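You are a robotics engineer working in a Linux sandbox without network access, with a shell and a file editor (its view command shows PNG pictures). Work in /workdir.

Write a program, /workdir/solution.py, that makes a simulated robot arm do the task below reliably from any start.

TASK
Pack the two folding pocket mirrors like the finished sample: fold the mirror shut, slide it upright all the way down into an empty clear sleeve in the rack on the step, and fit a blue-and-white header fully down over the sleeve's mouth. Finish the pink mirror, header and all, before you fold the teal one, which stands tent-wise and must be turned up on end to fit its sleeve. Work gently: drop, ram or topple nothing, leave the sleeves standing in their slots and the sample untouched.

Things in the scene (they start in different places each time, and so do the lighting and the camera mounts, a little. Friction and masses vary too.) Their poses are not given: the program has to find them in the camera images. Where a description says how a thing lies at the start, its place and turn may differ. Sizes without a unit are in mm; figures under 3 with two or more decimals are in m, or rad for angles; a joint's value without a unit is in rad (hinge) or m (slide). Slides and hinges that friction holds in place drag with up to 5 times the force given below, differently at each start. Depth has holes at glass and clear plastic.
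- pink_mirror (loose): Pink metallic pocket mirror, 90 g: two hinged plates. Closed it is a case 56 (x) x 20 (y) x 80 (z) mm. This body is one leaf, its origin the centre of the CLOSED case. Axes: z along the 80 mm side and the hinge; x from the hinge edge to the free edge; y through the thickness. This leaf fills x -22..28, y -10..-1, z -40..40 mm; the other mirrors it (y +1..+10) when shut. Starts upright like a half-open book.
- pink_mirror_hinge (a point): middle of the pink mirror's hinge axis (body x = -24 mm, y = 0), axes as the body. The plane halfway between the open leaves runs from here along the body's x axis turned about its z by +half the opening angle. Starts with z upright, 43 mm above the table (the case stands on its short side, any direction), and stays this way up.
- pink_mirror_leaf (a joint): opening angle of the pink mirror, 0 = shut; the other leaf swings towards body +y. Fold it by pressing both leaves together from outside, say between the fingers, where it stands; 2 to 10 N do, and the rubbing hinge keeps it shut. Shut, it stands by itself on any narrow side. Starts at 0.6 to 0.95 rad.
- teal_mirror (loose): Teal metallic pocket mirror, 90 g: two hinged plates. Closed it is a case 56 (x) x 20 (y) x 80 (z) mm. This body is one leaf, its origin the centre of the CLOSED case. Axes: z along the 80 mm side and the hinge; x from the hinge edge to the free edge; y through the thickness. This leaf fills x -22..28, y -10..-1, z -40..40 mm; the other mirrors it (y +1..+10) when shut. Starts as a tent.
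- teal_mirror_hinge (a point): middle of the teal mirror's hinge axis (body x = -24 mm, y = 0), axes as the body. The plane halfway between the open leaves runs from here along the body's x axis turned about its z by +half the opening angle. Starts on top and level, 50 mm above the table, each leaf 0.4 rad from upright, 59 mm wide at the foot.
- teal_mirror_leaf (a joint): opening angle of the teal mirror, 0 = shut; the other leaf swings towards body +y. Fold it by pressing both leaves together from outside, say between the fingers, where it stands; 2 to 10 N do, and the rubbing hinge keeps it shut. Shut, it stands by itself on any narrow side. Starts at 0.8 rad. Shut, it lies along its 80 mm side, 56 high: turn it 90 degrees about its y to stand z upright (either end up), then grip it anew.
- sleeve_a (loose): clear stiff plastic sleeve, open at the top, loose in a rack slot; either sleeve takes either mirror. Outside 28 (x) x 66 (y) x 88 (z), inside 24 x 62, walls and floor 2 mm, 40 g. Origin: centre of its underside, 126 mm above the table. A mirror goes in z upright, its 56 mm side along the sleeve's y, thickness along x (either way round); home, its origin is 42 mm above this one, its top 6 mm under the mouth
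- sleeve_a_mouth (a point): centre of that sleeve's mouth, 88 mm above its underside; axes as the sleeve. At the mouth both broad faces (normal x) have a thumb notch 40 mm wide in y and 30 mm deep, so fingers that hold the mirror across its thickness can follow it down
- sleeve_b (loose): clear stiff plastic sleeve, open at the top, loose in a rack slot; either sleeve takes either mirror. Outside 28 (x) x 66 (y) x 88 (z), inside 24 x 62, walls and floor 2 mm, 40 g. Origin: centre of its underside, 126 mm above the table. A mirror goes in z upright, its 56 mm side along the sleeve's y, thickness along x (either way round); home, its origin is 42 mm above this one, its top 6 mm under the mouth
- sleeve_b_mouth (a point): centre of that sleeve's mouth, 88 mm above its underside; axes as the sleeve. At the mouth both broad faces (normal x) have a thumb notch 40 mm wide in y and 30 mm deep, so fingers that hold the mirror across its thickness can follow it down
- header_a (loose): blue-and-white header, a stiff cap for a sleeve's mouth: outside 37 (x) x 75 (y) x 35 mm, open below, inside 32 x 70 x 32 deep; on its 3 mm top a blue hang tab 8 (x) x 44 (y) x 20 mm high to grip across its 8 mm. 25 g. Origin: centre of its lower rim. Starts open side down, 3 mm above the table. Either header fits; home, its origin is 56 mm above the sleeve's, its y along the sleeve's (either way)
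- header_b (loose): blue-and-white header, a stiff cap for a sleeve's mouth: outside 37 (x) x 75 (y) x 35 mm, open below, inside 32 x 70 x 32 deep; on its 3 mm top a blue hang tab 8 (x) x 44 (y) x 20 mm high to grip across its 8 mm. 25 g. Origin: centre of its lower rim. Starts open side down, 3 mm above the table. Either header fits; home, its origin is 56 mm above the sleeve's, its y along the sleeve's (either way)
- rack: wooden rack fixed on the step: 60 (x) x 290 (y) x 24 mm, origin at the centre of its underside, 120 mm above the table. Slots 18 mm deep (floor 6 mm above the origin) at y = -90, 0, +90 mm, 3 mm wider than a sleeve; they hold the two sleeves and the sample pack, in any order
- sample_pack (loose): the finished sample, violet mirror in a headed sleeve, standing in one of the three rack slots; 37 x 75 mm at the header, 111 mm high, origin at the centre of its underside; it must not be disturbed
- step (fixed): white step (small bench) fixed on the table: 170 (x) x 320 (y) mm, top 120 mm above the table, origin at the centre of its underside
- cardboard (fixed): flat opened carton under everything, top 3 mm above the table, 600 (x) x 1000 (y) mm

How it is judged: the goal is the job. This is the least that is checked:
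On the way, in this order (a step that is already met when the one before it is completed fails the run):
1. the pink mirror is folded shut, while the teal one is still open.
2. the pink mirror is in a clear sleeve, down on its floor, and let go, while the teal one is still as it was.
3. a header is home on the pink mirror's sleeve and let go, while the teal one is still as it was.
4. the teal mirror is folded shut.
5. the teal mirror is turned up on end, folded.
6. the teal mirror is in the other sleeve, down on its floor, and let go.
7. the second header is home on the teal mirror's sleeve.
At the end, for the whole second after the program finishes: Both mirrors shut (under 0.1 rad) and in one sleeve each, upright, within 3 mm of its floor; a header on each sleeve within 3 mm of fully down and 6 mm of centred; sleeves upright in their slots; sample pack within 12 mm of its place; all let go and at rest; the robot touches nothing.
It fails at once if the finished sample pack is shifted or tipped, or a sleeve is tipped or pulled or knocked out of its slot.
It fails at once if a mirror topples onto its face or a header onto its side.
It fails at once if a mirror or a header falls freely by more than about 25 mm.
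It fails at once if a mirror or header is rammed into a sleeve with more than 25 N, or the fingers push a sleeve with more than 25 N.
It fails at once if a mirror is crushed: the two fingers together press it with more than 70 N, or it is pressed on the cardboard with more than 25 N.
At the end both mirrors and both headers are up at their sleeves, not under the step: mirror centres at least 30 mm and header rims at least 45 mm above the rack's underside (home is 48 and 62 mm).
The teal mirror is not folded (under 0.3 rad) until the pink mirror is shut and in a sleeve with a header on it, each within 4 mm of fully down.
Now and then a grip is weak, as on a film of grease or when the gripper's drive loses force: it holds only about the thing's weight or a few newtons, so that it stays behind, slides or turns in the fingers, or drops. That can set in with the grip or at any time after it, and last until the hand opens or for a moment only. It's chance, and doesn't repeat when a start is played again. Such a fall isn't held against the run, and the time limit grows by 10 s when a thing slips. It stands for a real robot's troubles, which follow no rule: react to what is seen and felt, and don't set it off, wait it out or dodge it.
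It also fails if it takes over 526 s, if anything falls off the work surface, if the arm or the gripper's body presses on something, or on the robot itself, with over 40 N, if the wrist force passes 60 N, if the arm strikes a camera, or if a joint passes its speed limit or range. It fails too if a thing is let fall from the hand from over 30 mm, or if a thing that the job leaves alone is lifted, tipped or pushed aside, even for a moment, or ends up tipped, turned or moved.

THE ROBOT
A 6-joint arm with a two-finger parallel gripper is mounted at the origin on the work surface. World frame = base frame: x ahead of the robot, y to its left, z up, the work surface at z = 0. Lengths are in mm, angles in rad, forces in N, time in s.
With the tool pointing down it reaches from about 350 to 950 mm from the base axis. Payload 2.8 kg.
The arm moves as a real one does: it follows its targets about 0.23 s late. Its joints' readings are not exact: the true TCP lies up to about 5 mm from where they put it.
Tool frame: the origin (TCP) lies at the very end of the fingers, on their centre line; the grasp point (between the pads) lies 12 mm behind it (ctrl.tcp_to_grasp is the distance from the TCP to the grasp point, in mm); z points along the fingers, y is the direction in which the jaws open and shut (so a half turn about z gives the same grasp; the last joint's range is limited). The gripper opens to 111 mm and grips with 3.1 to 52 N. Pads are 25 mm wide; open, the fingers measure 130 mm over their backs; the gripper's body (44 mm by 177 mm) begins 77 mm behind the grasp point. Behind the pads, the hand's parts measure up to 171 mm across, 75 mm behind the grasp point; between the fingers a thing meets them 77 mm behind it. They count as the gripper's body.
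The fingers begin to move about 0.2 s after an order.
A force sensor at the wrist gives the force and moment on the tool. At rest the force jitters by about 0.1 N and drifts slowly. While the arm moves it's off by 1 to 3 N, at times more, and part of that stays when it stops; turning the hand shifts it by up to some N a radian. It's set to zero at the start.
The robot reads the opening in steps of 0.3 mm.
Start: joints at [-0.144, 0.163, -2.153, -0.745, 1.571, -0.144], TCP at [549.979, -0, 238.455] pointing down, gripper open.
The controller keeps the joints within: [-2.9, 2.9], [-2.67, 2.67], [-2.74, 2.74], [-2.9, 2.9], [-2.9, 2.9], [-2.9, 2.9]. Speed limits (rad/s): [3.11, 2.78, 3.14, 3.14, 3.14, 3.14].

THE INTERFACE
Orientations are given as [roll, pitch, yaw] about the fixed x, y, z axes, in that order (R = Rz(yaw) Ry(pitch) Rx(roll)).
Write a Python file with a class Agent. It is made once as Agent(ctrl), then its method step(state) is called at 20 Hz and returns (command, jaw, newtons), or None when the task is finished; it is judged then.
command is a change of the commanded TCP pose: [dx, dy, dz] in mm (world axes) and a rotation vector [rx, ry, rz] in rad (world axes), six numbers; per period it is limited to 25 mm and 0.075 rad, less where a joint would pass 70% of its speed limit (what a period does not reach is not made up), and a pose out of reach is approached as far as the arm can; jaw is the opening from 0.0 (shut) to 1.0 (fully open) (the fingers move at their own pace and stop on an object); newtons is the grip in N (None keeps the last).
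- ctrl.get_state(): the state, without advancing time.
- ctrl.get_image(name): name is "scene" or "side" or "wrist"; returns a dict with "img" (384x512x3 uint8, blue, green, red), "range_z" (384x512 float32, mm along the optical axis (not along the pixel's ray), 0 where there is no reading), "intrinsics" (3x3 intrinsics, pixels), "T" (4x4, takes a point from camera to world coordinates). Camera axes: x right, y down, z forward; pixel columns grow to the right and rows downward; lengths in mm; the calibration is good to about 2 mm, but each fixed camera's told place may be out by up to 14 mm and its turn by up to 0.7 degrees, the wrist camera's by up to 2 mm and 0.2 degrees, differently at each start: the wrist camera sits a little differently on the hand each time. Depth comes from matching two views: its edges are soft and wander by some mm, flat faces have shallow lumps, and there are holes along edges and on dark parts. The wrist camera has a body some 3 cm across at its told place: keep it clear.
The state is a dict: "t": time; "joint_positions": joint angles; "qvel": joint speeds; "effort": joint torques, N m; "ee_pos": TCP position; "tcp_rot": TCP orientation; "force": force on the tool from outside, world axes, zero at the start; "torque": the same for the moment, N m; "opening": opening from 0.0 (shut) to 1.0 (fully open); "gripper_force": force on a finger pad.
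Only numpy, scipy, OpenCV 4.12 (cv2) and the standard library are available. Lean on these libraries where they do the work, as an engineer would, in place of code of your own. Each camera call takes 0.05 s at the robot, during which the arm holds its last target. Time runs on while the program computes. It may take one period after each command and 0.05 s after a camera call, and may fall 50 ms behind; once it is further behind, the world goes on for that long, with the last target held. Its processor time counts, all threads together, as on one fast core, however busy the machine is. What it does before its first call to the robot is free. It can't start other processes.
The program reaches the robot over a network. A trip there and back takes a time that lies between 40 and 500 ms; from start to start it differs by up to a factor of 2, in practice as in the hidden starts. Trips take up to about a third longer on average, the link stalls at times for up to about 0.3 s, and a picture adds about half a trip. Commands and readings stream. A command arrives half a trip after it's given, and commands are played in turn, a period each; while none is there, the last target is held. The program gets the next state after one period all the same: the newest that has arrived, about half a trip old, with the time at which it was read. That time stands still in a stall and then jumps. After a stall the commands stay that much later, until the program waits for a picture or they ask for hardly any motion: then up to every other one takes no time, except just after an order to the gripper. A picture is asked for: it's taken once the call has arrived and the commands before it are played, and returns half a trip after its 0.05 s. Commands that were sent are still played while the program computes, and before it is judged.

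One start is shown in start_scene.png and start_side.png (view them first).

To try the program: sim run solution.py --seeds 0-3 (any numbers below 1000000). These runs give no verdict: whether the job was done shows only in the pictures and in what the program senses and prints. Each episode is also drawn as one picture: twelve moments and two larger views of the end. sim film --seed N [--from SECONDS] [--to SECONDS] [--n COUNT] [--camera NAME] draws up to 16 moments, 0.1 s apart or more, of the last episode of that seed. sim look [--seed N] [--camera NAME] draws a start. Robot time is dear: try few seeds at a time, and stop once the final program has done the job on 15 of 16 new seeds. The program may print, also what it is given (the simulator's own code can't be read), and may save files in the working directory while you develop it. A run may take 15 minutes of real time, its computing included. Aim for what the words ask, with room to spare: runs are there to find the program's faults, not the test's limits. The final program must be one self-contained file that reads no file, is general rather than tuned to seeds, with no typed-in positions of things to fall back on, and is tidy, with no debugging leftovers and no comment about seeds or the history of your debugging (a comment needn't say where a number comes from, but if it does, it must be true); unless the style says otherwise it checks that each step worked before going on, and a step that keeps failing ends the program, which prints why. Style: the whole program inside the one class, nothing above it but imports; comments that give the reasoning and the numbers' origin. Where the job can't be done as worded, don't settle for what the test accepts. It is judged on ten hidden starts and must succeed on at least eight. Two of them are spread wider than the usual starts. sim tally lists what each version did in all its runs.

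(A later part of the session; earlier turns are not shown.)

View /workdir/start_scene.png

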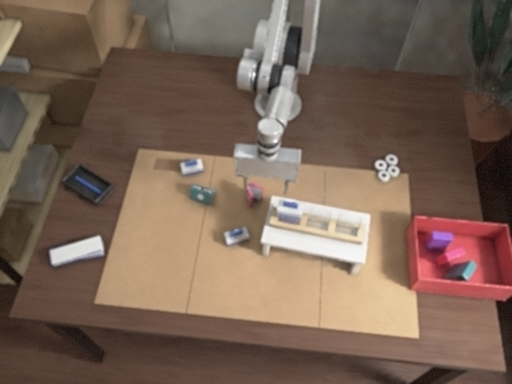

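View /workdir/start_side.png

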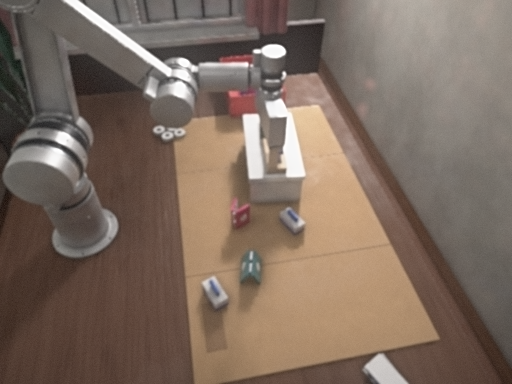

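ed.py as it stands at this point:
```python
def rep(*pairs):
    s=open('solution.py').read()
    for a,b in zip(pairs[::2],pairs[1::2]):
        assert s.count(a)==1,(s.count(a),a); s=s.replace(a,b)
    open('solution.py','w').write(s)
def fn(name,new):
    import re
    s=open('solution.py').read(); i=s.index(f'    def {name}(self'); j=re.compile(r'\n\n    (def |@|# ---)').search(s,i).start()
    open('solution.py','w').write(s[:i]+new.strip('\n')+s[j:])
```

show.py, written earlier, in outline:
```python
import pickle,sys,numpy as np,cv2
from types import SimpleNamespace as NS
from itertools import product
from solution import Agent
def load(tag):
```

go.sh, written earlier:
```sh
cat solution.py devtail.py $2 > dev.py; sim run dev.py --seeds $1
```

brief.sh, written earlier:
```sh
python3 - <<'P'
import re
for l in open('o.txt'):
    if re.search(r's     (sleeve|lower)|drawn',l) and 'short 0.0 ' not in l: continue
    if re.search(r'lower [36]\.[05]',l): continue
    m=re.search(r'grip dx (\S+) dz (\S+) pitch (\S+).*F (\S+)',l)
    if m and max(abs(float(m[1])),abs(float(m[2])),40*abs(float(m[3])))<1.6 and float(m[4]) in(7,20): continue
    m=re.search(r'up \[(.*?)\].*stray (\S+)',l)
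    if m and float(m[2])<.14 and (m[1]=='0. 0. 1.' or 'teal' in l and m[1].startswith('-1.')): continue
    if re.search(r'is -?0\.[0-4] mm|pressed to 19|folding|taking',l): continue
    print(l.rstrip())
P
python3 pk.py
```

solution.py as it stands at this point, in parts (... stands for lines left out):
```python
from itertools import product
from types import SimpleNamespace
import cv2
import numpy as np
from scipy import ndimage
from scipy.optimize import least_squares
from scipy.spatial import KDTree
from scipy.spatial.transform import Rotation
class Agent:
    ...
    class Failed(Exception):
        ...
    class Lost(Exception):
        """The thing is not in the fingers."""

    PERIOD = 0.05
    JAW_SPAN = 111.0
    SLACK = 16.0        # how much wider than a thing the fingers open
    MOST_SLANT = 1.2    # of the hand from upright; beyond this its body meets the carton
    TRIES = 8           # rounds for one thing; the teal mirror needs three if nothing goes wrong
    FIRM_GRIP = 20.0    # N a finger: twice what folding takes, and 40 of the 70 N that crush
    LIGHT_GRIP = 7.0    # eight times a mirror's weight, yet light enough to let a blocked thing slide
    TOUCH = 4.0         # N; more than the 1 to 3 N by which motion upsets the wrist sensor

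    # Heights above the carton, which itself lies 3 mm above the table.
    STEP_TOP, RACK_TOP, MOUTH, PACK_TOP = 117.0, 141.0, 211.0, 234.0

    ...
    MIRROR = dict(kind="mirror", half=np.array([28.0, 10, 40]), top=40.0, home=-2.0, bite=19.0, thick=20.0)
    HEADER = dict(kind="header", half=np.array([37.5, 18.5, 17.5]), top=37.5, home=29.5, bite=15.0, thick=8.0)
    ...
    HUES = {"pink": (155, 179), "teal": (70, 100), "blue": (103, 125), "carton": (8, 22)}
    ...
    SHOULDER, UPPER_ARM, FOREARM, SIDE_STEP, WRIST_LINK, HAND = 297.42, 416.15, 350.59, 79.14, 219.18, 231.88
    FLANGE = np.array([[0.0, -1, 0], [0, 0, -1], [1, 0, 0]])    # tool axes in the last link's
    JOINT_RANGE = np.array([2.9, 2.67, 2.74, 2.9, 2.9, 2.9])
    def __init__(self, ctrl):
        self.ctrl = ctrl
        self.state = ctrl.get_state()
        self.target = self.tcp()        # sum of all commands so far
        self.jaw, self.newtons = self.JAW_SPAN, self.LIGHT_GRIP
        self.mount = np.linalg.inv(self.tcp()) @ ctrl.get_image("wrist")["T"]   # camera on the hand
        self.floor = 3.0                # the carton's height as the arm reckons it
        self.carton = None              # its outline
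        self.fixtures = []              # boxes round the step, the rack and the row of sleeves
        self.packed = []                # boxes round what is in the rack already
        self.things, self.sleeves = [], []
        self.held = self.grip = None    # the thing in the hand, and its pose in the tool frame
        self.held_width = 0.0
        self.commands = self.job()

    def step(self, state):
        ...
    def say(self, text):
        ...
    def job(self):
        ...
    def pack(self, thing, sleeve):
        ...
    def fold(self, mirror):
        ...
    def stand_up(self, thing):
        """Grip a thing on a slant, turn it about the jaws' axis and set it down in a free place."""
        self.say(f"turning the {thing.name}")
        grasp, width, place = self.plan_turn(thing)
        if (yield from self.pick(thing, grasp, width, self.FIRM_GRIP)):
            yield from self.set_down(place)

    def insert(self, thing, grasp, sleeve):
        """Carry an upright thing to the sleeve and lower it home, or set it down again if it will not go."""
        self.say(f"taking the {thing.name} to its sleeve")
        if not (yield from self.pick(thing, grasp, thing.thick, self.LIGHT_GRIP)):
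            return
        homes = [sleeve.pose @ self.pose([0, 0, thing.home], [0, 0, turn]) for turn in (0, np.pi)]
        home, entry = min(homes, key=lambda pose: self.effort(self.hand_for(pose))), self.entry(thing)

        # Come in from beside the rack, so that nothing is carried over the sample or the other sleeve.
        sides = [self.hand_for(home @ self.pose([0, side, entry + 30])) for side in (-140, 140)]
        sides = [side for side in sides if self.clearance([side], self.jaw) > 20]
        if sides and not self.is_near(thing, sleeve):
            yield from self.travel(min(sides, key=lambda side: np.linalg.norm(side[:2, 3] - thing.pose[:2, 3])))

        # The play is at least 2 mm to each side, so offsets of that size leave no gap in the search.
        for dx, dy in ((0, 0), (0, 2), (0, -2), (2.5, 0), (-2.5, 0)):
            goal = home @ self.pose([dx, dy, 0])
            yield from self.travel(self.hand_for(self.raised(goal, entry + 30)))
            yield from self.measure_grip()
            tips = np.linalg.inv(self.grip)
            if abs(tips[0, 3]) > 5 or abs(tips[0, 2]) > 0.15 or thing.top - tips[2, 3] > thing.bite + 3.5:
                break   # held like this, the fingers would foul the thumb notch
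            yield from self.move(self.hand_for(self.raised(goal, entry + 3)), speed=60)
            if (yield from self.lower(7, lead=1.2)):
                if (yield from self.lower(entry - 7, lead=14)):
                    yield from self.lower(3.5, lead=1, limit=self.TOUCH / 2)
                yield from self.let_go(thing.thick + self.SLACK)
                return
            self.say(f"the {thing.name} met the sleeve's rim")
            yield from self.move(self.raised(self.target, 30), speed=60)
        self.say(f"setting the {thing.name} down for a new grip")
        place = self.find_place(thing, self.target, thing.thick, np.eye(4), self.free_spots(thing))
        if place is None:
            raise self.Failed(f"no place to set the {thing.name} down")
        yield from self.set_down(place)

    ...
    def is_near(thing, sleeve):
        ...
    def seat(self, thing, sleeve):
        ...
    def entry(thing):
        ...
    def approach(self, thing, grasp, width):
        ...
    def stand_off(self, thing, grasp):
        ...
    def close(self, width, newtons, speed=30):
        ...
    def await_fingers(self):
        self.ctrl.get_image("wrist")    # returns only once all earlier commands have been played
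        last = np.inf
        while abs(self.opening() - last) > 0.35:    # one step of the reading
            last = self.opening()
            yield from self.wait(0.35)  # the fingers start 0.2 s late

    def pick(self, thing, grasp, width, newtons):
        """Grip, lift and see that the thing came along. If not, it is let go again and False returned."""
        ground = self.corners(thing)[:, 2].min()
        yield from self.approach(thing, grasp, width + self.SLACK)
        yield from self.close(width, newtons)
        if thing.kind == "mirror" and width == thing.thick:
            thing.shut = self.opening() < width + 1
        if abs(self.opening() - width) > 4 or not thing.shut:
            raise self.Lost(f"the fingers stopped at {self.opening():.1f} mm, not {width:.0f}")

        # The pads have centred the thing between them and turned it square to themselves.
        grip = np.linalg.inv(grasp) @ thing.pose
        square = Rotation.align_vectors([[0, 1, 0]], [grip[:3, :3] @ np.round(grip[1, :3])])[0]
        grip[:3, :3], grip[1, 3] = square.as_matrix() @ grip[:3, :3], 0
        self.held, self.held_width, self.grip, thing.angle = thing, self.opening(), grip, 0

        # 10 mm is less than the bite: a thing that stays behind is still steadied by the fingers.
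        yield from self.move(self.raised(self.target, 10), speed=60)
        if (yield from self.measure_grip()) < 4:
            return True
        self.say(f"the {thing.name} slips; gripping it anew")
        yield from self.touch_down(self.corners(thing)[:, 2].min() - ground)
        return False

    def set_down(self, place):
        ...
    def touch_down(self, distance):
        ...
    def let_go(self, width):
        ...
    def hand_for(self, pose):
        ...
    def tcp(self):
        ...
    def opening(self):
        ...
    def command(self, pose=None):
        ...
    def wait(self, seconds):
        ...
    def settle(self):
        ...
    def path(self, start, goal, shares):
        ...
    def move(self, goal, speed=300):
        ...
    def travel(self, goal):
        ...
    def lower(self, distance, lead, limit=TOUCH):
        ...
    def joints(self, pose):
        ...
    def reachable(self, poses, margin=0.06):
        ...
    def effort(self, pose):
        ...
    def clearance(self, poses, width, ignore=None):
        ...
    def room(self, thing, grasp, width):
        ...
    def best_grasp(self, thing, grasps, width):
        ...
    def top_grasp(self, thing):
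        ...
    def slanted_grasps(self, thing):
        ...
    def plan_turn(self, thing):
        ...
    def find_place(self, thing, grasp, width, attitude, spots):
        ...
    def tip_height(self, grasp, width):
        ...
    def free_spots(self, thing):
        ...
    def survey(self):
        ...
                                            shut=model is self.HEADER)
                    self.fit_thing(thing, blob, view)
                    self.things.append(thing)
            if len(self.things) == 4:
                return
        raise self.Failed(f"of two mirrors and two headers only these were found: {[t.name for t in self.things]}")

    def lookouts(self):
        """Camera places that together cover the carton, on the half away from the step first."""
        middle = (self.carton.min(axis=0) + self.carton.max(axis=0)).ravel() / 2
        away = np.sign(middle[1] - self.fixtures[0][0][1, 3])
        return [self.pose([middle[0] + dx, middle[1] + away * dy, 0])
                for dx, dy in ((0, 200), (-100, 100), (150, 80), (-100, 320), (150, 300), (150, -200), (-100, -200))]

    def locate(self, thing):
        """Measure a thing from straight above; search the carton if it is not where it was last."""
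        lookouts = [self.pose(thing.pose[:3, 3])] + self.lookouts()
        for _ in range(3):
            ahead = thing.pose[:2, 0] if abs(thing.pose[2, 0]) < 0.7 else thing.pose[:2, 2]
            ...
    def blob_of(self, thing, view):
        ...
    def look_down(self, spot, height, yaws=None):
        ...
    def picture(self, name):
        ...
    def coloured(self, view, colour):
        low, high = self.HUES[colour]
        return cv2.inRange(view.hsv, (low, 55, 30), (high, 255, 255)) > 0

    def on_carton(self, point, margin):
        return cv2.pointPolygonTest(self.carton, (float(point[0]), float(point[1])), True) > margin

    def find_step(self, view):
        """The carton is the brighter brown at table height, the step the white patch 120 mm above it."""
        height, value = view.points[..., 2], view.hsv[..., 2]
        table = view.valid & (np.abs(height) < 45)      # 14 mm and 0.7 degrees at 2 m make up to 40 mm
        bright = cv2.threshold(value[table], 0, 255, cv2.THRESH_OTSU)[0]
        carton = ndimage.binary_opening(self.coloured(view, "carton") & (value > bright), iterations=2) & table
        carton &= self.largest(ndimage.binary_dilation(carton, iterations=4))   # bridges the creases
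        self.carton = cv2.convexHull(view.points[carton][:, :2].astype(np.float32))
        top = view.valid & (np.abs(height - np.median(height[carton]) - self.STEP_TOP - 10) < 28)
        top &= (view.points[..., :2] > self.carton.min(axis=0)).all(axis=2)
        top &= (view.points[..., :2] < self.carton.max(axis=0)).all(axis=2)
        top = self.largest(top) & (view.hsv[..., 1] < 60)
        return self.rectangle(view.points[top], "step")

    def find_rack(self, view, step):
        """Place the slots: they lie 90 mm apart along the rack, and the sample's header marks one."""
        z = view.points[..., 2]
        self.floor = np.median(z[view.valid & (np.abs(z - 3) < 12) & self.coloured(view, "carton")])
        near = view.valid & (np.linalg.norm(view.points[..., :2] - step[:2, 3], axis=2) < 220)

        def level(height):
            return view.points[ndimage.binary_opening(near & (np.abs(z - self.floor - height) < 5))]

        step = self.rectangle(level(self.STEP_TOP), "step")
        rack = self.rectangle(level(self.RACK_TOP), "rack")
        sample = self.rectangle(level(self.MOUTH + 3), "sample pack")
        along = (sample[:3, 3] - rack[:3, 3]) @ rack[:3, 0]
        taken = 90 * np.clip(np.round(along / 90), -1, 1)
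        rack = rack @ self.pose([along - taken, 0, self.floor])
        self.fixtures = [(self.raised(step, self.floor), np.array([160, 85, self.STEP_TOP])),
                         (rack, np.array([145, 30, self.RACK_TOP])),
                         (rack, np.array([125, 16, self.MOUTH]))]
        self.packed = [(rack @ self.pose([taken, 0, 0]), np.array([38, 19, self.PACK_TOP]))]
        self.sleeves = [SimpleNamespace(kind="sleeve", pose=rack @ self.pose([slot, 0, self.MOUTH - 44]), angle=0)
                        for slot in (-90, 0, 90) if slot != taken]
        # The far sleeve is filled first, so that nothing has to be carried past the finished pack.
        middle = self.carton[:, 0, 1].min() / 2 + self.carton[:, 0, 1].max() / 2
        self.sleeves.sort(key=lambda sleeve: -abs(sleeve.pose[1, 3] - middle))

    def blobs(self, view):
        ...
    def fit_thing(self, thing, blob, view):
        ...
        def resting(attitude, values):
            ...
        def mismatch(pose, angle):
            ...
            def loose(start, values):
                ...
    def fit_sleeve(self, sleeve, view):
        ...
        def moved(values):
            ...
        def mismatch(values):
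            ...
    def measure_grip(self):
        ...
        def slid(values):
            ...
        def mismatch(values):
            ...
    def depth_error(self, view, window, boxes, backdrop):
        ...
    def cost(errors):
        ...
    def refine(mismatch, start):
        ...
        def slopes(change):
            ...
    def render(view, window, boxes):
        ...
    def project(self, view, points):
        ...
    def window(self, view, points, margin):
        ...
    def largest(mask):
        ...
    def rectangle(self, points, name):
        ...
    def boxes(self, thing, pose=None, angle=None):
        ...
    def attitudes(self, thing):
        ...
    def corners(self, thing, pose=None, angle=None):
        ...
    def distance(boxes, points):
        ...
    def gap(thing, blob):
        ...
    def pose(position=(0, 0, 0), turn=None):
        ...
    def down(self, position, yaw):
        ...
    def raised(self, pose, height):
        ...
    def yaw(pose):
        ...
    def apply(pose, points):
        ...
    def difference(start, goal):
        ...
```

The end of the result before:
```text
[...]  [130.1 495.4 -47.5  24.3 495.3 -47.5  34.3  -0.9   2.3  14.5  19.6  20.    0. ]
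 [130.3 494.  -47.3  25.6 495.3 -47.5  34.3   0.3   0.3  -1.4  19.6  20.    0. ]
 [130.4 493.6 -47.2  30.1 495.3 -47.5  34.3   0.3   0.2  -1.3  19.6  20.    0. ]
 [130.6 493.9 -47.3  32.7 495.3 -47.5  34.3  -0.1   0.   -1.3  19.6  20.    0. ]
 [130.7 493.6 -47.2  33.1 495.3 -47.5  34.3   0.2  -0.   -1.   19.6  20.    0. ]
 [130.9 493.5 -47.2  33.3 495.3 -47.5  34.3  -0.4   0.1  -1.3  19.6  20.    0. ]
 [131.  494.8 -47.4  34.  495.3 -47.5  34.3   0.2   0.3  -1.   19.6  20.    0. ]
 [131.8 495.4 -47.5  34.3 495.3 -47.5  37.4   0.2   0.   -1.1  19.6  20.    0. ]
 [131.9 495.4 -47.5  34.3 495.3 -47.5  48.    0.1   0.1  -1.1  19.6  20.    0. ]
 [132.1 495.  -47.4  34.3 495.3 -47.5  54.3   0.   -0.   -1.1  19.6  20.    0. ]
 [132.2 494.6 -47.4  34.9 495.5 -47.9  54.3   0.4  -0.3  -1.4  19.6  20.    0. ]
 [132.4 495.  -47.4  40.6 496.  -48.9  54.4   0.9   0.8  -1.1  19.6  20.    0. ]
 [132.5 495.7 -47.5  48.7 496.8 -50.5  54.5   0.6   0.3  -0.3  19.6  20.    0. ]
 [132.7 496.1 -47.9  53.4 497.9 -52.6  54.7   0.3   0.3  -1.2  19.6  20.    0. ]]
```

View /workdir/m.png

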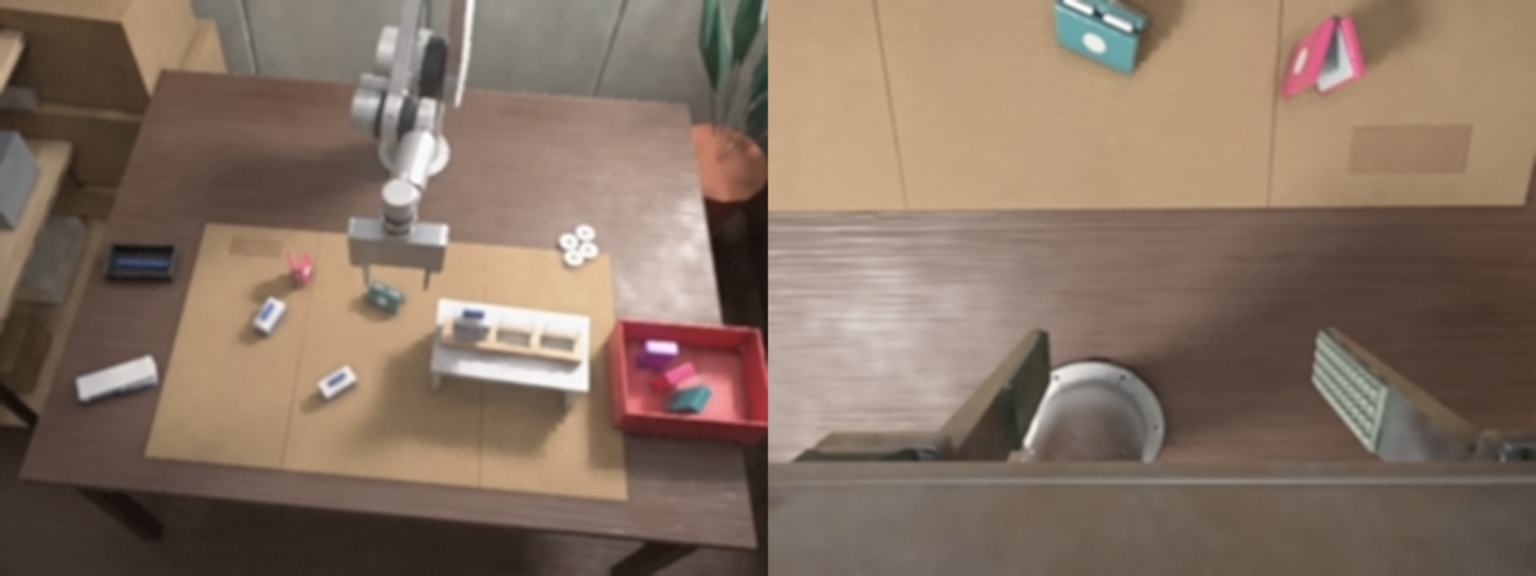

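```bash
cd /workdir; python3 - <<'E'
from ed import *
fn('find_step','''
    def find_step(self, view):
        """Find the carton, and on it the white patch 120 mm up that is the step."""
        # On a map of 10 mm cells, the carton is the 600 x 1000 mm window with the most yellow-brown in it.
        # Unlike brightness, hue times chroma is not raised by glare on the dark red table.
        height = view.points[..., 2]
        level = view.valid & (np.abs(height) < 45)      # 14 mm and 0.7 degrees at 2 m make up to 40 mm
        yellow = view.hsv.prod(axis=2, dtype=float) * self.coloured(view, "carton")
        x, y, _ = view.points[level].T
        edges = np.arange(-1500, 1501, 10)
        total, count = (np.histogram2d(x, y, edges, weights=weights)[0] for weights in (yellow[level], None))
        score = ndimage.uniform_filter(total / np.maximum(count, 1), (60, 100))
        self.carton = edges[list(ndimage.maximum_position(score))]

        over = view.valid & self.on_carton(view.points, 0)
        top = over & (np.abs(height - np.median(height[over]) - self.STEP_TOP - 10) < 28)   # with the rack
        top &= (view.hsv[..., 1] < 60) | self.coloured(view, "carton")
        return self.rectangle(view.points[self.largest(ndimage.binary_dilation(top)) & top], "step")
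''')
fn('on_carton','''
    def on_carton(self, points, margin):
        return (np.abs(np.asarray(points)[..., :2] - self.carton) < [300 - margin, 500 - margin]).all(axis=-1)
''')
fn('lookouts','''
    def lookouts(self):
        """Camera places that together cover the carton, on the half away from the step first."""
        away = np.copysign(1, self.carton[1] - self.fixtures[0][0][1, 3])
        offsets = ((40, 200), (-60, 60), (200, 80), (-60, 320), (200, 300), (200, -200), (-100, -200))
        return [self.pose([*(self.carton + (dx, away * dy)), 0]) for dx, dy in offsets]
''')
rep('''        middle = self.carton[:, 0, 1].min() / 2 + self.carton[:, 0, 1].max() / 2
''','','sleeve.pose[1, 3] - middle','sleeve.pose[1, 3] - self.carton[1]','# its outline','# its middle')
E
python3 -c "
from show import *
import glob
for f in glob.glob('d/1*.pk'):
  R=load(f[2:-3]);s=A.find_step(R[0]['view']);t=R[-1]['fix'][0][0];print(f,A.carton,s[:2,3]-t[:2,3],np.sin(A.yaw(s)-A.yaw(t)).round(3),(np.linalg.inv(t)@R[-1]['fix'][1][0])[:2,3])
  o={}
  for r in R:
    if r['kind']=='thing':
      v=r['view'];m=A.distance(A.boxes(r['thing']),v.points)<6;c=A.coloured(v,r['thing'].colour)&m;o.setdefault(r['thing'].colour,[]).append((int(c.sum()),*map(int,np.median(v.hsv[c],axis=0))))
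  print('     ',{k:min(x) for k,x in o.items()})
L=np.load('d/131115_log.npy');i=np.argmax(L[:,0]>128.4)
print(L[i:i+30][:,[0,1,2,3,6,7,8,9,10,11,15,16,17]])
"; python3 show.py 131115 110 150
```

View /workdir/m.png

```text
d/131958.pk [590 -10] [ 2.41 -4.5 ] 0.016 [-1.03 -0.  ]
      {'blue': (202, 112, 93, 153), 'pink': (828, 172, 114, 138), 'teal': (744, 90, 70, 119)}
d/130100.pk [570   0] [-10.84   1.08] -0.012 [-0.96  0.54]
      {'pink': (877, 174, 125, 161), 'blue': (252, 112, 99, 141), 'teal': (811, 90, 69, 118)}
d/131115.pk [590 -20] [-3.2  -9.89] -0.013 [-0.85  0.41]
      {'blue': (162, 112, 92, 138), 'teal': (566, 86, 68, 76), 'pink': (754, 173, 125, 169)}
d/131629.pk [570 -10] [-12.5   -1.73] 0.004 [ 0.06 -0.17]
      {'blue': (127, 113, 78, 162), 'pink': (562, 172, 118, 190), 'teal': (500, 90, 62, 133)}
d/129311.pk [580   0] [-16.29  14.21] -0.016 [-0.4   0.76]
      {'blue': (176, 111, 92, 161), 'pink': (679, 172, 101, 152), 'teal': (849, 91, 78, 135)}
d/133891.pk [600 -20] [18.94 -9.78] -0.008 [-1.54 -0.08]
      {'blue': (166, 112, 94, 145), 'teal': (593, 90, 70, 113), 'pink': (405, 173, 104, 177)}
d/130455.pk [590 -10] [ 8.28 -0.97] -0.01 [-1.58 -0.59]
      {'pink': (1165, 172, 122, 208), 'blue': (514, 112, 101, 137), 'teal': (827, 90, 75, 132)}
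d/131775.pk [580  10] [-6.36 15.75] -0.011 [-0.19  0.43]
      {'teal': (1265, 91, 81, 135), 'blue': (165, 112, 89, 171), 'pink': (576, 172, 113, 190)}
d/130726.pk [590   0] [ 3.9  -2.06] -0.009 [-0.86 -0.  ]
      {'pink': (657, 174, 106, 173), 'teal': (271, 90, 59, 107), 'blue': (136, 115, 77, 149)}
d/130366.pk [580  10] [-11.81  15.22] -0.008 [1.33 1.08]
      {'blue': (113, 114, 73, 150), 'teal': (920, 89, 66, 108), 'pink': (542, 174, 114, 172)}
[[128.44 495.36 -47.44  24.36  24.28   0.25   0.07  -0.19  35.46   0.     0.1   -0.48  -0.  ]
 [128.48 495.36 -47.44  24.36  24.28   0.23  -0.03  -0.09  34.44   0.     0.1   -0.48  -0.01]
 [128.53 495.36 -47.44  24.36  24.28   0.19  -0.05  -0.12  33.16   0.     0.09  -0.48  -0.  ]
 [128.59 495.36 -47.44  24.36  24.28   0.2    0.07  -0.07  31.38   0.     0.09  -0.49  -0.01]
 [129.16 495.35 -47.44  24.36  24.28   0.15   0.08  -0.64  19.64  20.     0.12  -0.54  -0.01]
 [129.22 495.35 -47.44  24.36  24.28   0.26  -0.03  -0.6   19.64  20.     0.11  -0.54  -0.01]
 [129.25 495.35 -47.44  24.35  24.28   0.21   0.05  -0.61  19.64  20.     0.12  -0.55  -0.01]
 [129.3  495.35 -47.44  24.36  24.28   0.29  -0.    -0.58  19.64  20.     0.11  -0.55  -0.01]
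 [129.36 495.35 -47.44  24.36  24.28   0.23   0.1   -0.59  19.64  20.     0.12  -0.55  -0.01]
 [129.42 495.35 -47.44  24.36  24.28   0.32   0.06  -0.65  19.64  20.     0.12  -0.54  -0.01]
 [129.46 495.35 -47.44  24.36  24.28   0.21   0.12  -0.76  19.64  20.     0.12  -0.55  -0.01]
 [129.51 495.35 -47.45  24.34  25.02  -0.23   0.4    3.99  19.64  19.99   0.05   0.13  -0.07]
 [129.55 495.36 -47.46  24.3   26.87  -1.19   1.38  14.32  19.64  19.98  -0.09   1.66  -0.22]
 [129.62 495.36 -47.47  24.3   29.28  -0.82   2.26  14.44  19.64  19.98   0.09   1.63  -0.37]
 [129.66 495.36 -47.47  24.3   31.69  -0.85   2.36  14.37  19.64  19.98   0.08   1.64  -0.36]
 [129.71 495.36 -47.47  24.3   33.54  -0.93   2.37  14.35  19.64  19.98   0.09   1.64  -0.37]
 [129.75 495.36 -47.47  24.3   34.28  -0.92   2.45  14.37  19.64  19.98   0.09   1.63  -0.36]
 [129.81 495.36 -47.47  24.3   34.28  -0.96   2.34  14.37  19.64  19.98   0.09   1.64  -0.36]
 [129.85 495.36 -47.47  24.31  34.28  -0.89   2.34  14.49  19.64  19.98   0.09   1.64  -0.37]
 [129.91 495.36 -47.47  24.3   34.28  -0.86   2.34  14.33  19.64  19.98   0.09   1.63  -0.36]
 [129.95 495.36 -47.47  24.3   34.28  -0.94   2.31  14.35  19.64  19.98   0.08   1.63  -0.36]
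 [130.01 495.36 -47.47  24.3   34.28  -0.94   2.4   14.4   19.64  19.98   0.09   1.63  -0.37]
 [130.07 495.36 -47.47  24.3   34.28  -0.92   2.36  14.4   19.64  19.98   0.09   1.63  -0.37]
 [130.11 495.36 -47.47  24.3   34.28  -0.89   2.34  14.52  19.64  19.98   0.09   1.64  -0.37]
 [130.15 495.35 -47.46  24.32  34.28  -0.45   1.94   8.83  19.64  19.99   0.16   0.81  -0.28]
 [130.21 494.92 -47.41  24.71  34.28   0.53   0.21  -1.3   19.64  20.     0.13  -0.62  -0.01]
 [130.26 493.95 -47.28  25.56  34.28   0.31   0.33  -1.39  19.64  20.     0.12  -0.6   -0.01]
 [130.3  493.47 -47.21  26.68  34.28   0.4   -0.15  -1.42  19.64  20.     0.12  -0.59  -0.  ]
 [130.35 493.41 -47.2   28.28  34.28   0.9    0.25  -1.6   19.64  20.     0.12  -0.6   -0.01]
 [130.41 493.63 -47.24  30.08  34.28   0.26   0.15  -1.26  19.64  20.     0.11  -0.6   -0.01]]
```

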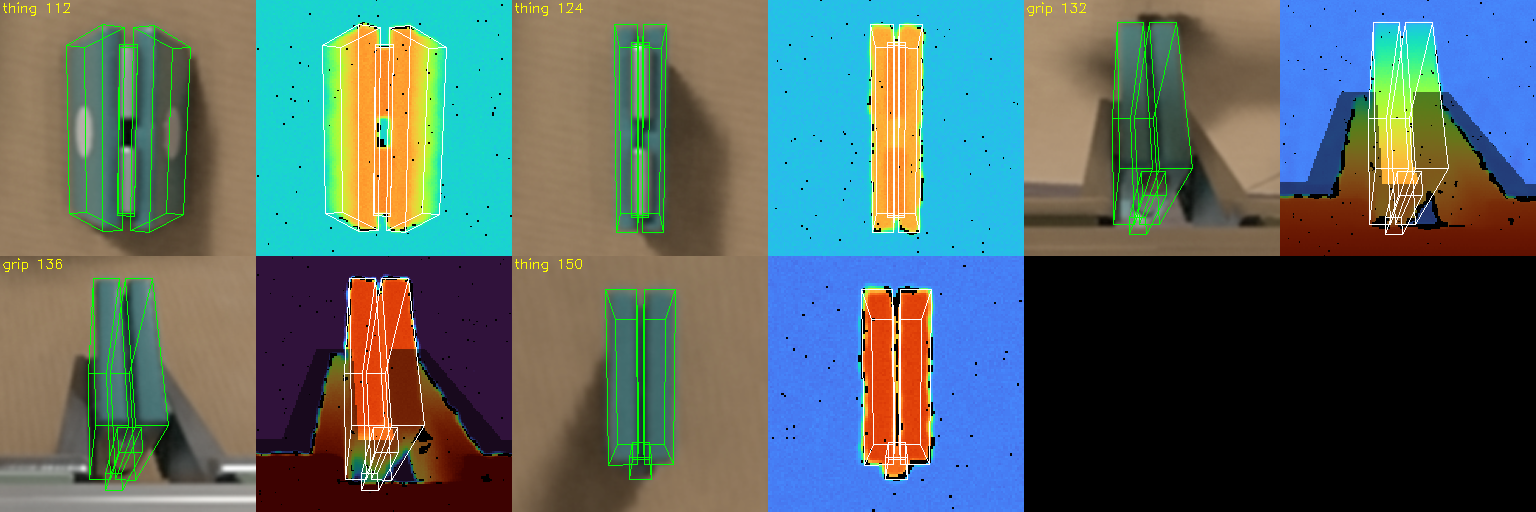

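```bash
cd /workdir; python3 - <<'E'
from ed import *
rep('''        if (yield from self.pick(thing, grasp, width, self.FIRM_GRIP)):
''','''        if (yield from self.pick(thing, grasp, width)):
            self.newtons = self.FIRM_GRIP   # only in the air: on the carton it would pass on any jolt of the arm
''','thing.thick, self.LIGHT_GRIP))','thing.thick))','def pick(self, thing, grasp, width, newtons)','def pick(self, thing, grasp, width)',
'self.close(width, newtons)','self.close(width, self.LIGHT_GRIP)',
'FIRM_GRIP = 20.0    # N a finger: twice what folding takes, and 40 of the 70 N that crush','FIRM_GRIP = 13.0    # N a finger: over the 10 N that folding may take, far under the 35 N that crush',
'(low, 55, 30)','(low, 42, 30)')
E
sed -i 's/in(7,20)/in(7,13)/' brief.sh
python3 -c "
from show import *
import glob
for f in glob.glob('d/1*.pk'):
  R=load(f[2:-3]);r=R[1];v=r['view'];m=v.valid&(abs(v.points[...,2]-r['floor']-117)<2);o=[]
  for r in R:
    if r['kind']=='thing':
      v2=r['view'];k=v2.valid&(A.distance(A.boxes(r['thing']),v2.points)<6);o.append(max(int((A.coloured(v2,c)&k).sum()) for c in('pink','teal','blue') if c!=r['thing'].colour))
  print(f,np.median(v.hsv[m],axis=0),np.percentile(v.hsv[m][:,1],95),'wrong-colour px',max(o))
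"
cat > inj.py <<'E'

Dev=Agent
class Agent(Dev):
    """drops what is held, at a random time in two of the grips"""
    def __init__(s,c):
        super().__init__(c); s.rng=np.random.default_rng(int(s.tag)); s.n=0; s.was=False; s.at=1e9
        s.which={int(s.rng.integers(1,3)),int(s.rng.integers(5,8))}
    def step(s,st):
        r=super().step(st); h=s.held is not None
        if h and not s.was:
            s.n+=1; s.at=st['t']+s.rng.uniform(0,7) if s.n in s.which else 1e9; s.k=0
        s.was=h
        if r is not None and h and st['t']>s.at and s.k<8:
            if not s.k: s.say(f'INJECT drop {s.held.name} near {s.target[:3,3]}')
            s.k+=1; r=(r[0],(s.held_width+5)/111,r[2])
        return r
E
time sh go.sh 10-13 inj.py > o.txt; sh brief.sh; grep drawn o.txt
```

```text
d/131958.pk [ 20.   5. 165.] 10.0 wrong-colour px 0
d/130100.pk [ 20.   6. 172.] 16.0 wrong-colour px 0
d/131115.pk [ 23.   7. 173.] 18.0 wrong-colour px 0
d/131629.pk [ 15.   4. 184.] 12.0 wrong-colour px 0
d/129311.pk [ 45.   3. 165.] 7.0 wrong-colour px 0
d/133891.pk [ 30.   3. 160.] 9.0 wrong-colour px 0
d/130455.pk [ 15.   6. 186.] 16.0 wrong-colour px 0
d/131775.pk [ 20.   4. 174.] 11.0 wrong-colour px 0
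d/130726.pk [ 12.   6. 186.] 17.0 wrong-colour px 0
d/130366.pk [ 20.   7. 171.] 18.0 wrong-colour px 0
seed 10: ran (236.47 s, 3.37 s of it while the program computed)
  peaks (forces smoothed over 0.04 s; joint_speed as a share of its limit): {'wrist_N': 8.56, 'joint_speed': 0.38}
  printed:
    tag 130406
      90.0 s  INJECT drop blue header near [ 661.81 -142.35   53.26]
      92.8 s     grip dx -0.53 dz 10.23 pitch 0.031 mis 0.297 open 7.9 F 7.0
      92.8 s  the blue header slips; gripping it anew
     148.0 s  turning the teal mirror
     158.2 s     grip dx -1.99 dz -1.94 pitch -0.001 mis 0.809 open 19.9 F 7.0
     163.1 s     grip dx 1.75 dz 0.29 pitch 0.071 mis 0.469 open 19.9 F 13.0
     180.1 s     grip dx -0.02 dz -1.91 pitch -0.003 mis 0.297 open 19.9 F 7.0
     201.5 s  the teal mirror is 0.6 mm above home
     235.0 s  both mirrors are packed
seed 11: ran (279.72 s, 3.49 s of it while the program computed)
  peaks (forces smoothed over 0.04 s; joint_speed as a share of its limit): {'wrist_N': 9.5, 'joint_speed': 0.39}
  printed:
    tag 129428
      28.6 s     fit pink mirror [536.78  41.63  47.3 ] up [0. 0. 1.] yaw -0.11 ang 0.63 stray 0.16 mis 0.935
      57.3 s  INJECT drop pink mirror near [531.45  45.79  77.08]
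      58.4 s     grip dx 0.72 dz 11.13 pitch -0.022 mis 0.429 open 25.0 F 0.0
      58.4 s  the pink mirror slips; gripping it anew
     162.8 s  turning the teal mirror
     237.7 s  INJECT drop blue header near [ 457.52 -110.56   58.19]
     239.0 s  blue header: it slipped out of the fingers
     278.1 s  both mirrors are packed
seed 12: ran (271.47 s, 4.09 s of it while the program computed)
  peaks (forces smoothed over 0.04 s; joint_speed as a share of its limit): {'wrist_N': 6.31, 'joint_speed': 0.39}
  printed:
    tag 130605
      93.2 s  INJECT drop blue header near [623.31 -71.81  62.12]
      94.4 s  blue header: it slipped out of the fingers
     148.4 s  turning the teal mirror
     156.7 s     grip dx 0.43 dz -1.86 pitch -0.042 mis 0.227 open 19.9 F 7.0
     220.5 s  INJECT drop blue header near [ 494.8  -164.15   60.95]
     221.6 s  blue header: it slipped out of the fingers
     235.2 s     grip dx 0.27 dz 11.46 pitch 0.009 mis 0.082 open 7.7 F 1.2
     235.2 s  the blue header slips; gripping it anew
     270.0 s  both mirrors are packed
seed 13: ran (288.17 s, 3.85 s of it while the program computed)
  peaks (forces smoothed over 0.04 s; joint_speed as a share of its limit): {'wrist_N': 6.35, 'joint_speed': 0.38}
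  printed:
    tag 132134
      99.5 s  INJECT drop blue header near [ 608.93 -154.93   60.64]
     100.8 s  blue header: it slipped out of the fingers
     119.8 s     grip dx -0.00 dz -0.33 pitch 0.015 mis 0.117 open 7.9 F 3.6
     127.0 s     grip dx 0.11 dz 0.14 pitch 0.019 mis 0.248 open 7.9 F 3.6
     162.5 s  turning the teal mirror
     241.3 s  INJECT drop blue header near [ 556.41 -299.57   58.11]
     242.7 s  blue header: it slipped out of the fingers
     286.6 s  both mirrors are packed
4 run
130406 pad 13.0 [(123, 7.3), (164, 6.4), (167, 8.9), (196, 5.2)]
129428 pad 13.0 [(183, 9.8), (218, 7.5)]
130605 pad 13.0 [(75, 5.6), (127, 6.7), (235, 6.0)]
132134 pad 13.0 [(186, 6.1), (222, 6.5)]
seed 10 drawn, picture: /workdir/pics/film_18_10.png
seed 11 drawn, picture: /workdir/pics/film_18_11.png
seed 12 drawn, picture: /workdir/pics/film_18_12.png
seed 13 drawn, picture: /workdir/pics/film_18_13.png

real	2m24.838s
user	0m0.019s
sys	0m0.013s
```

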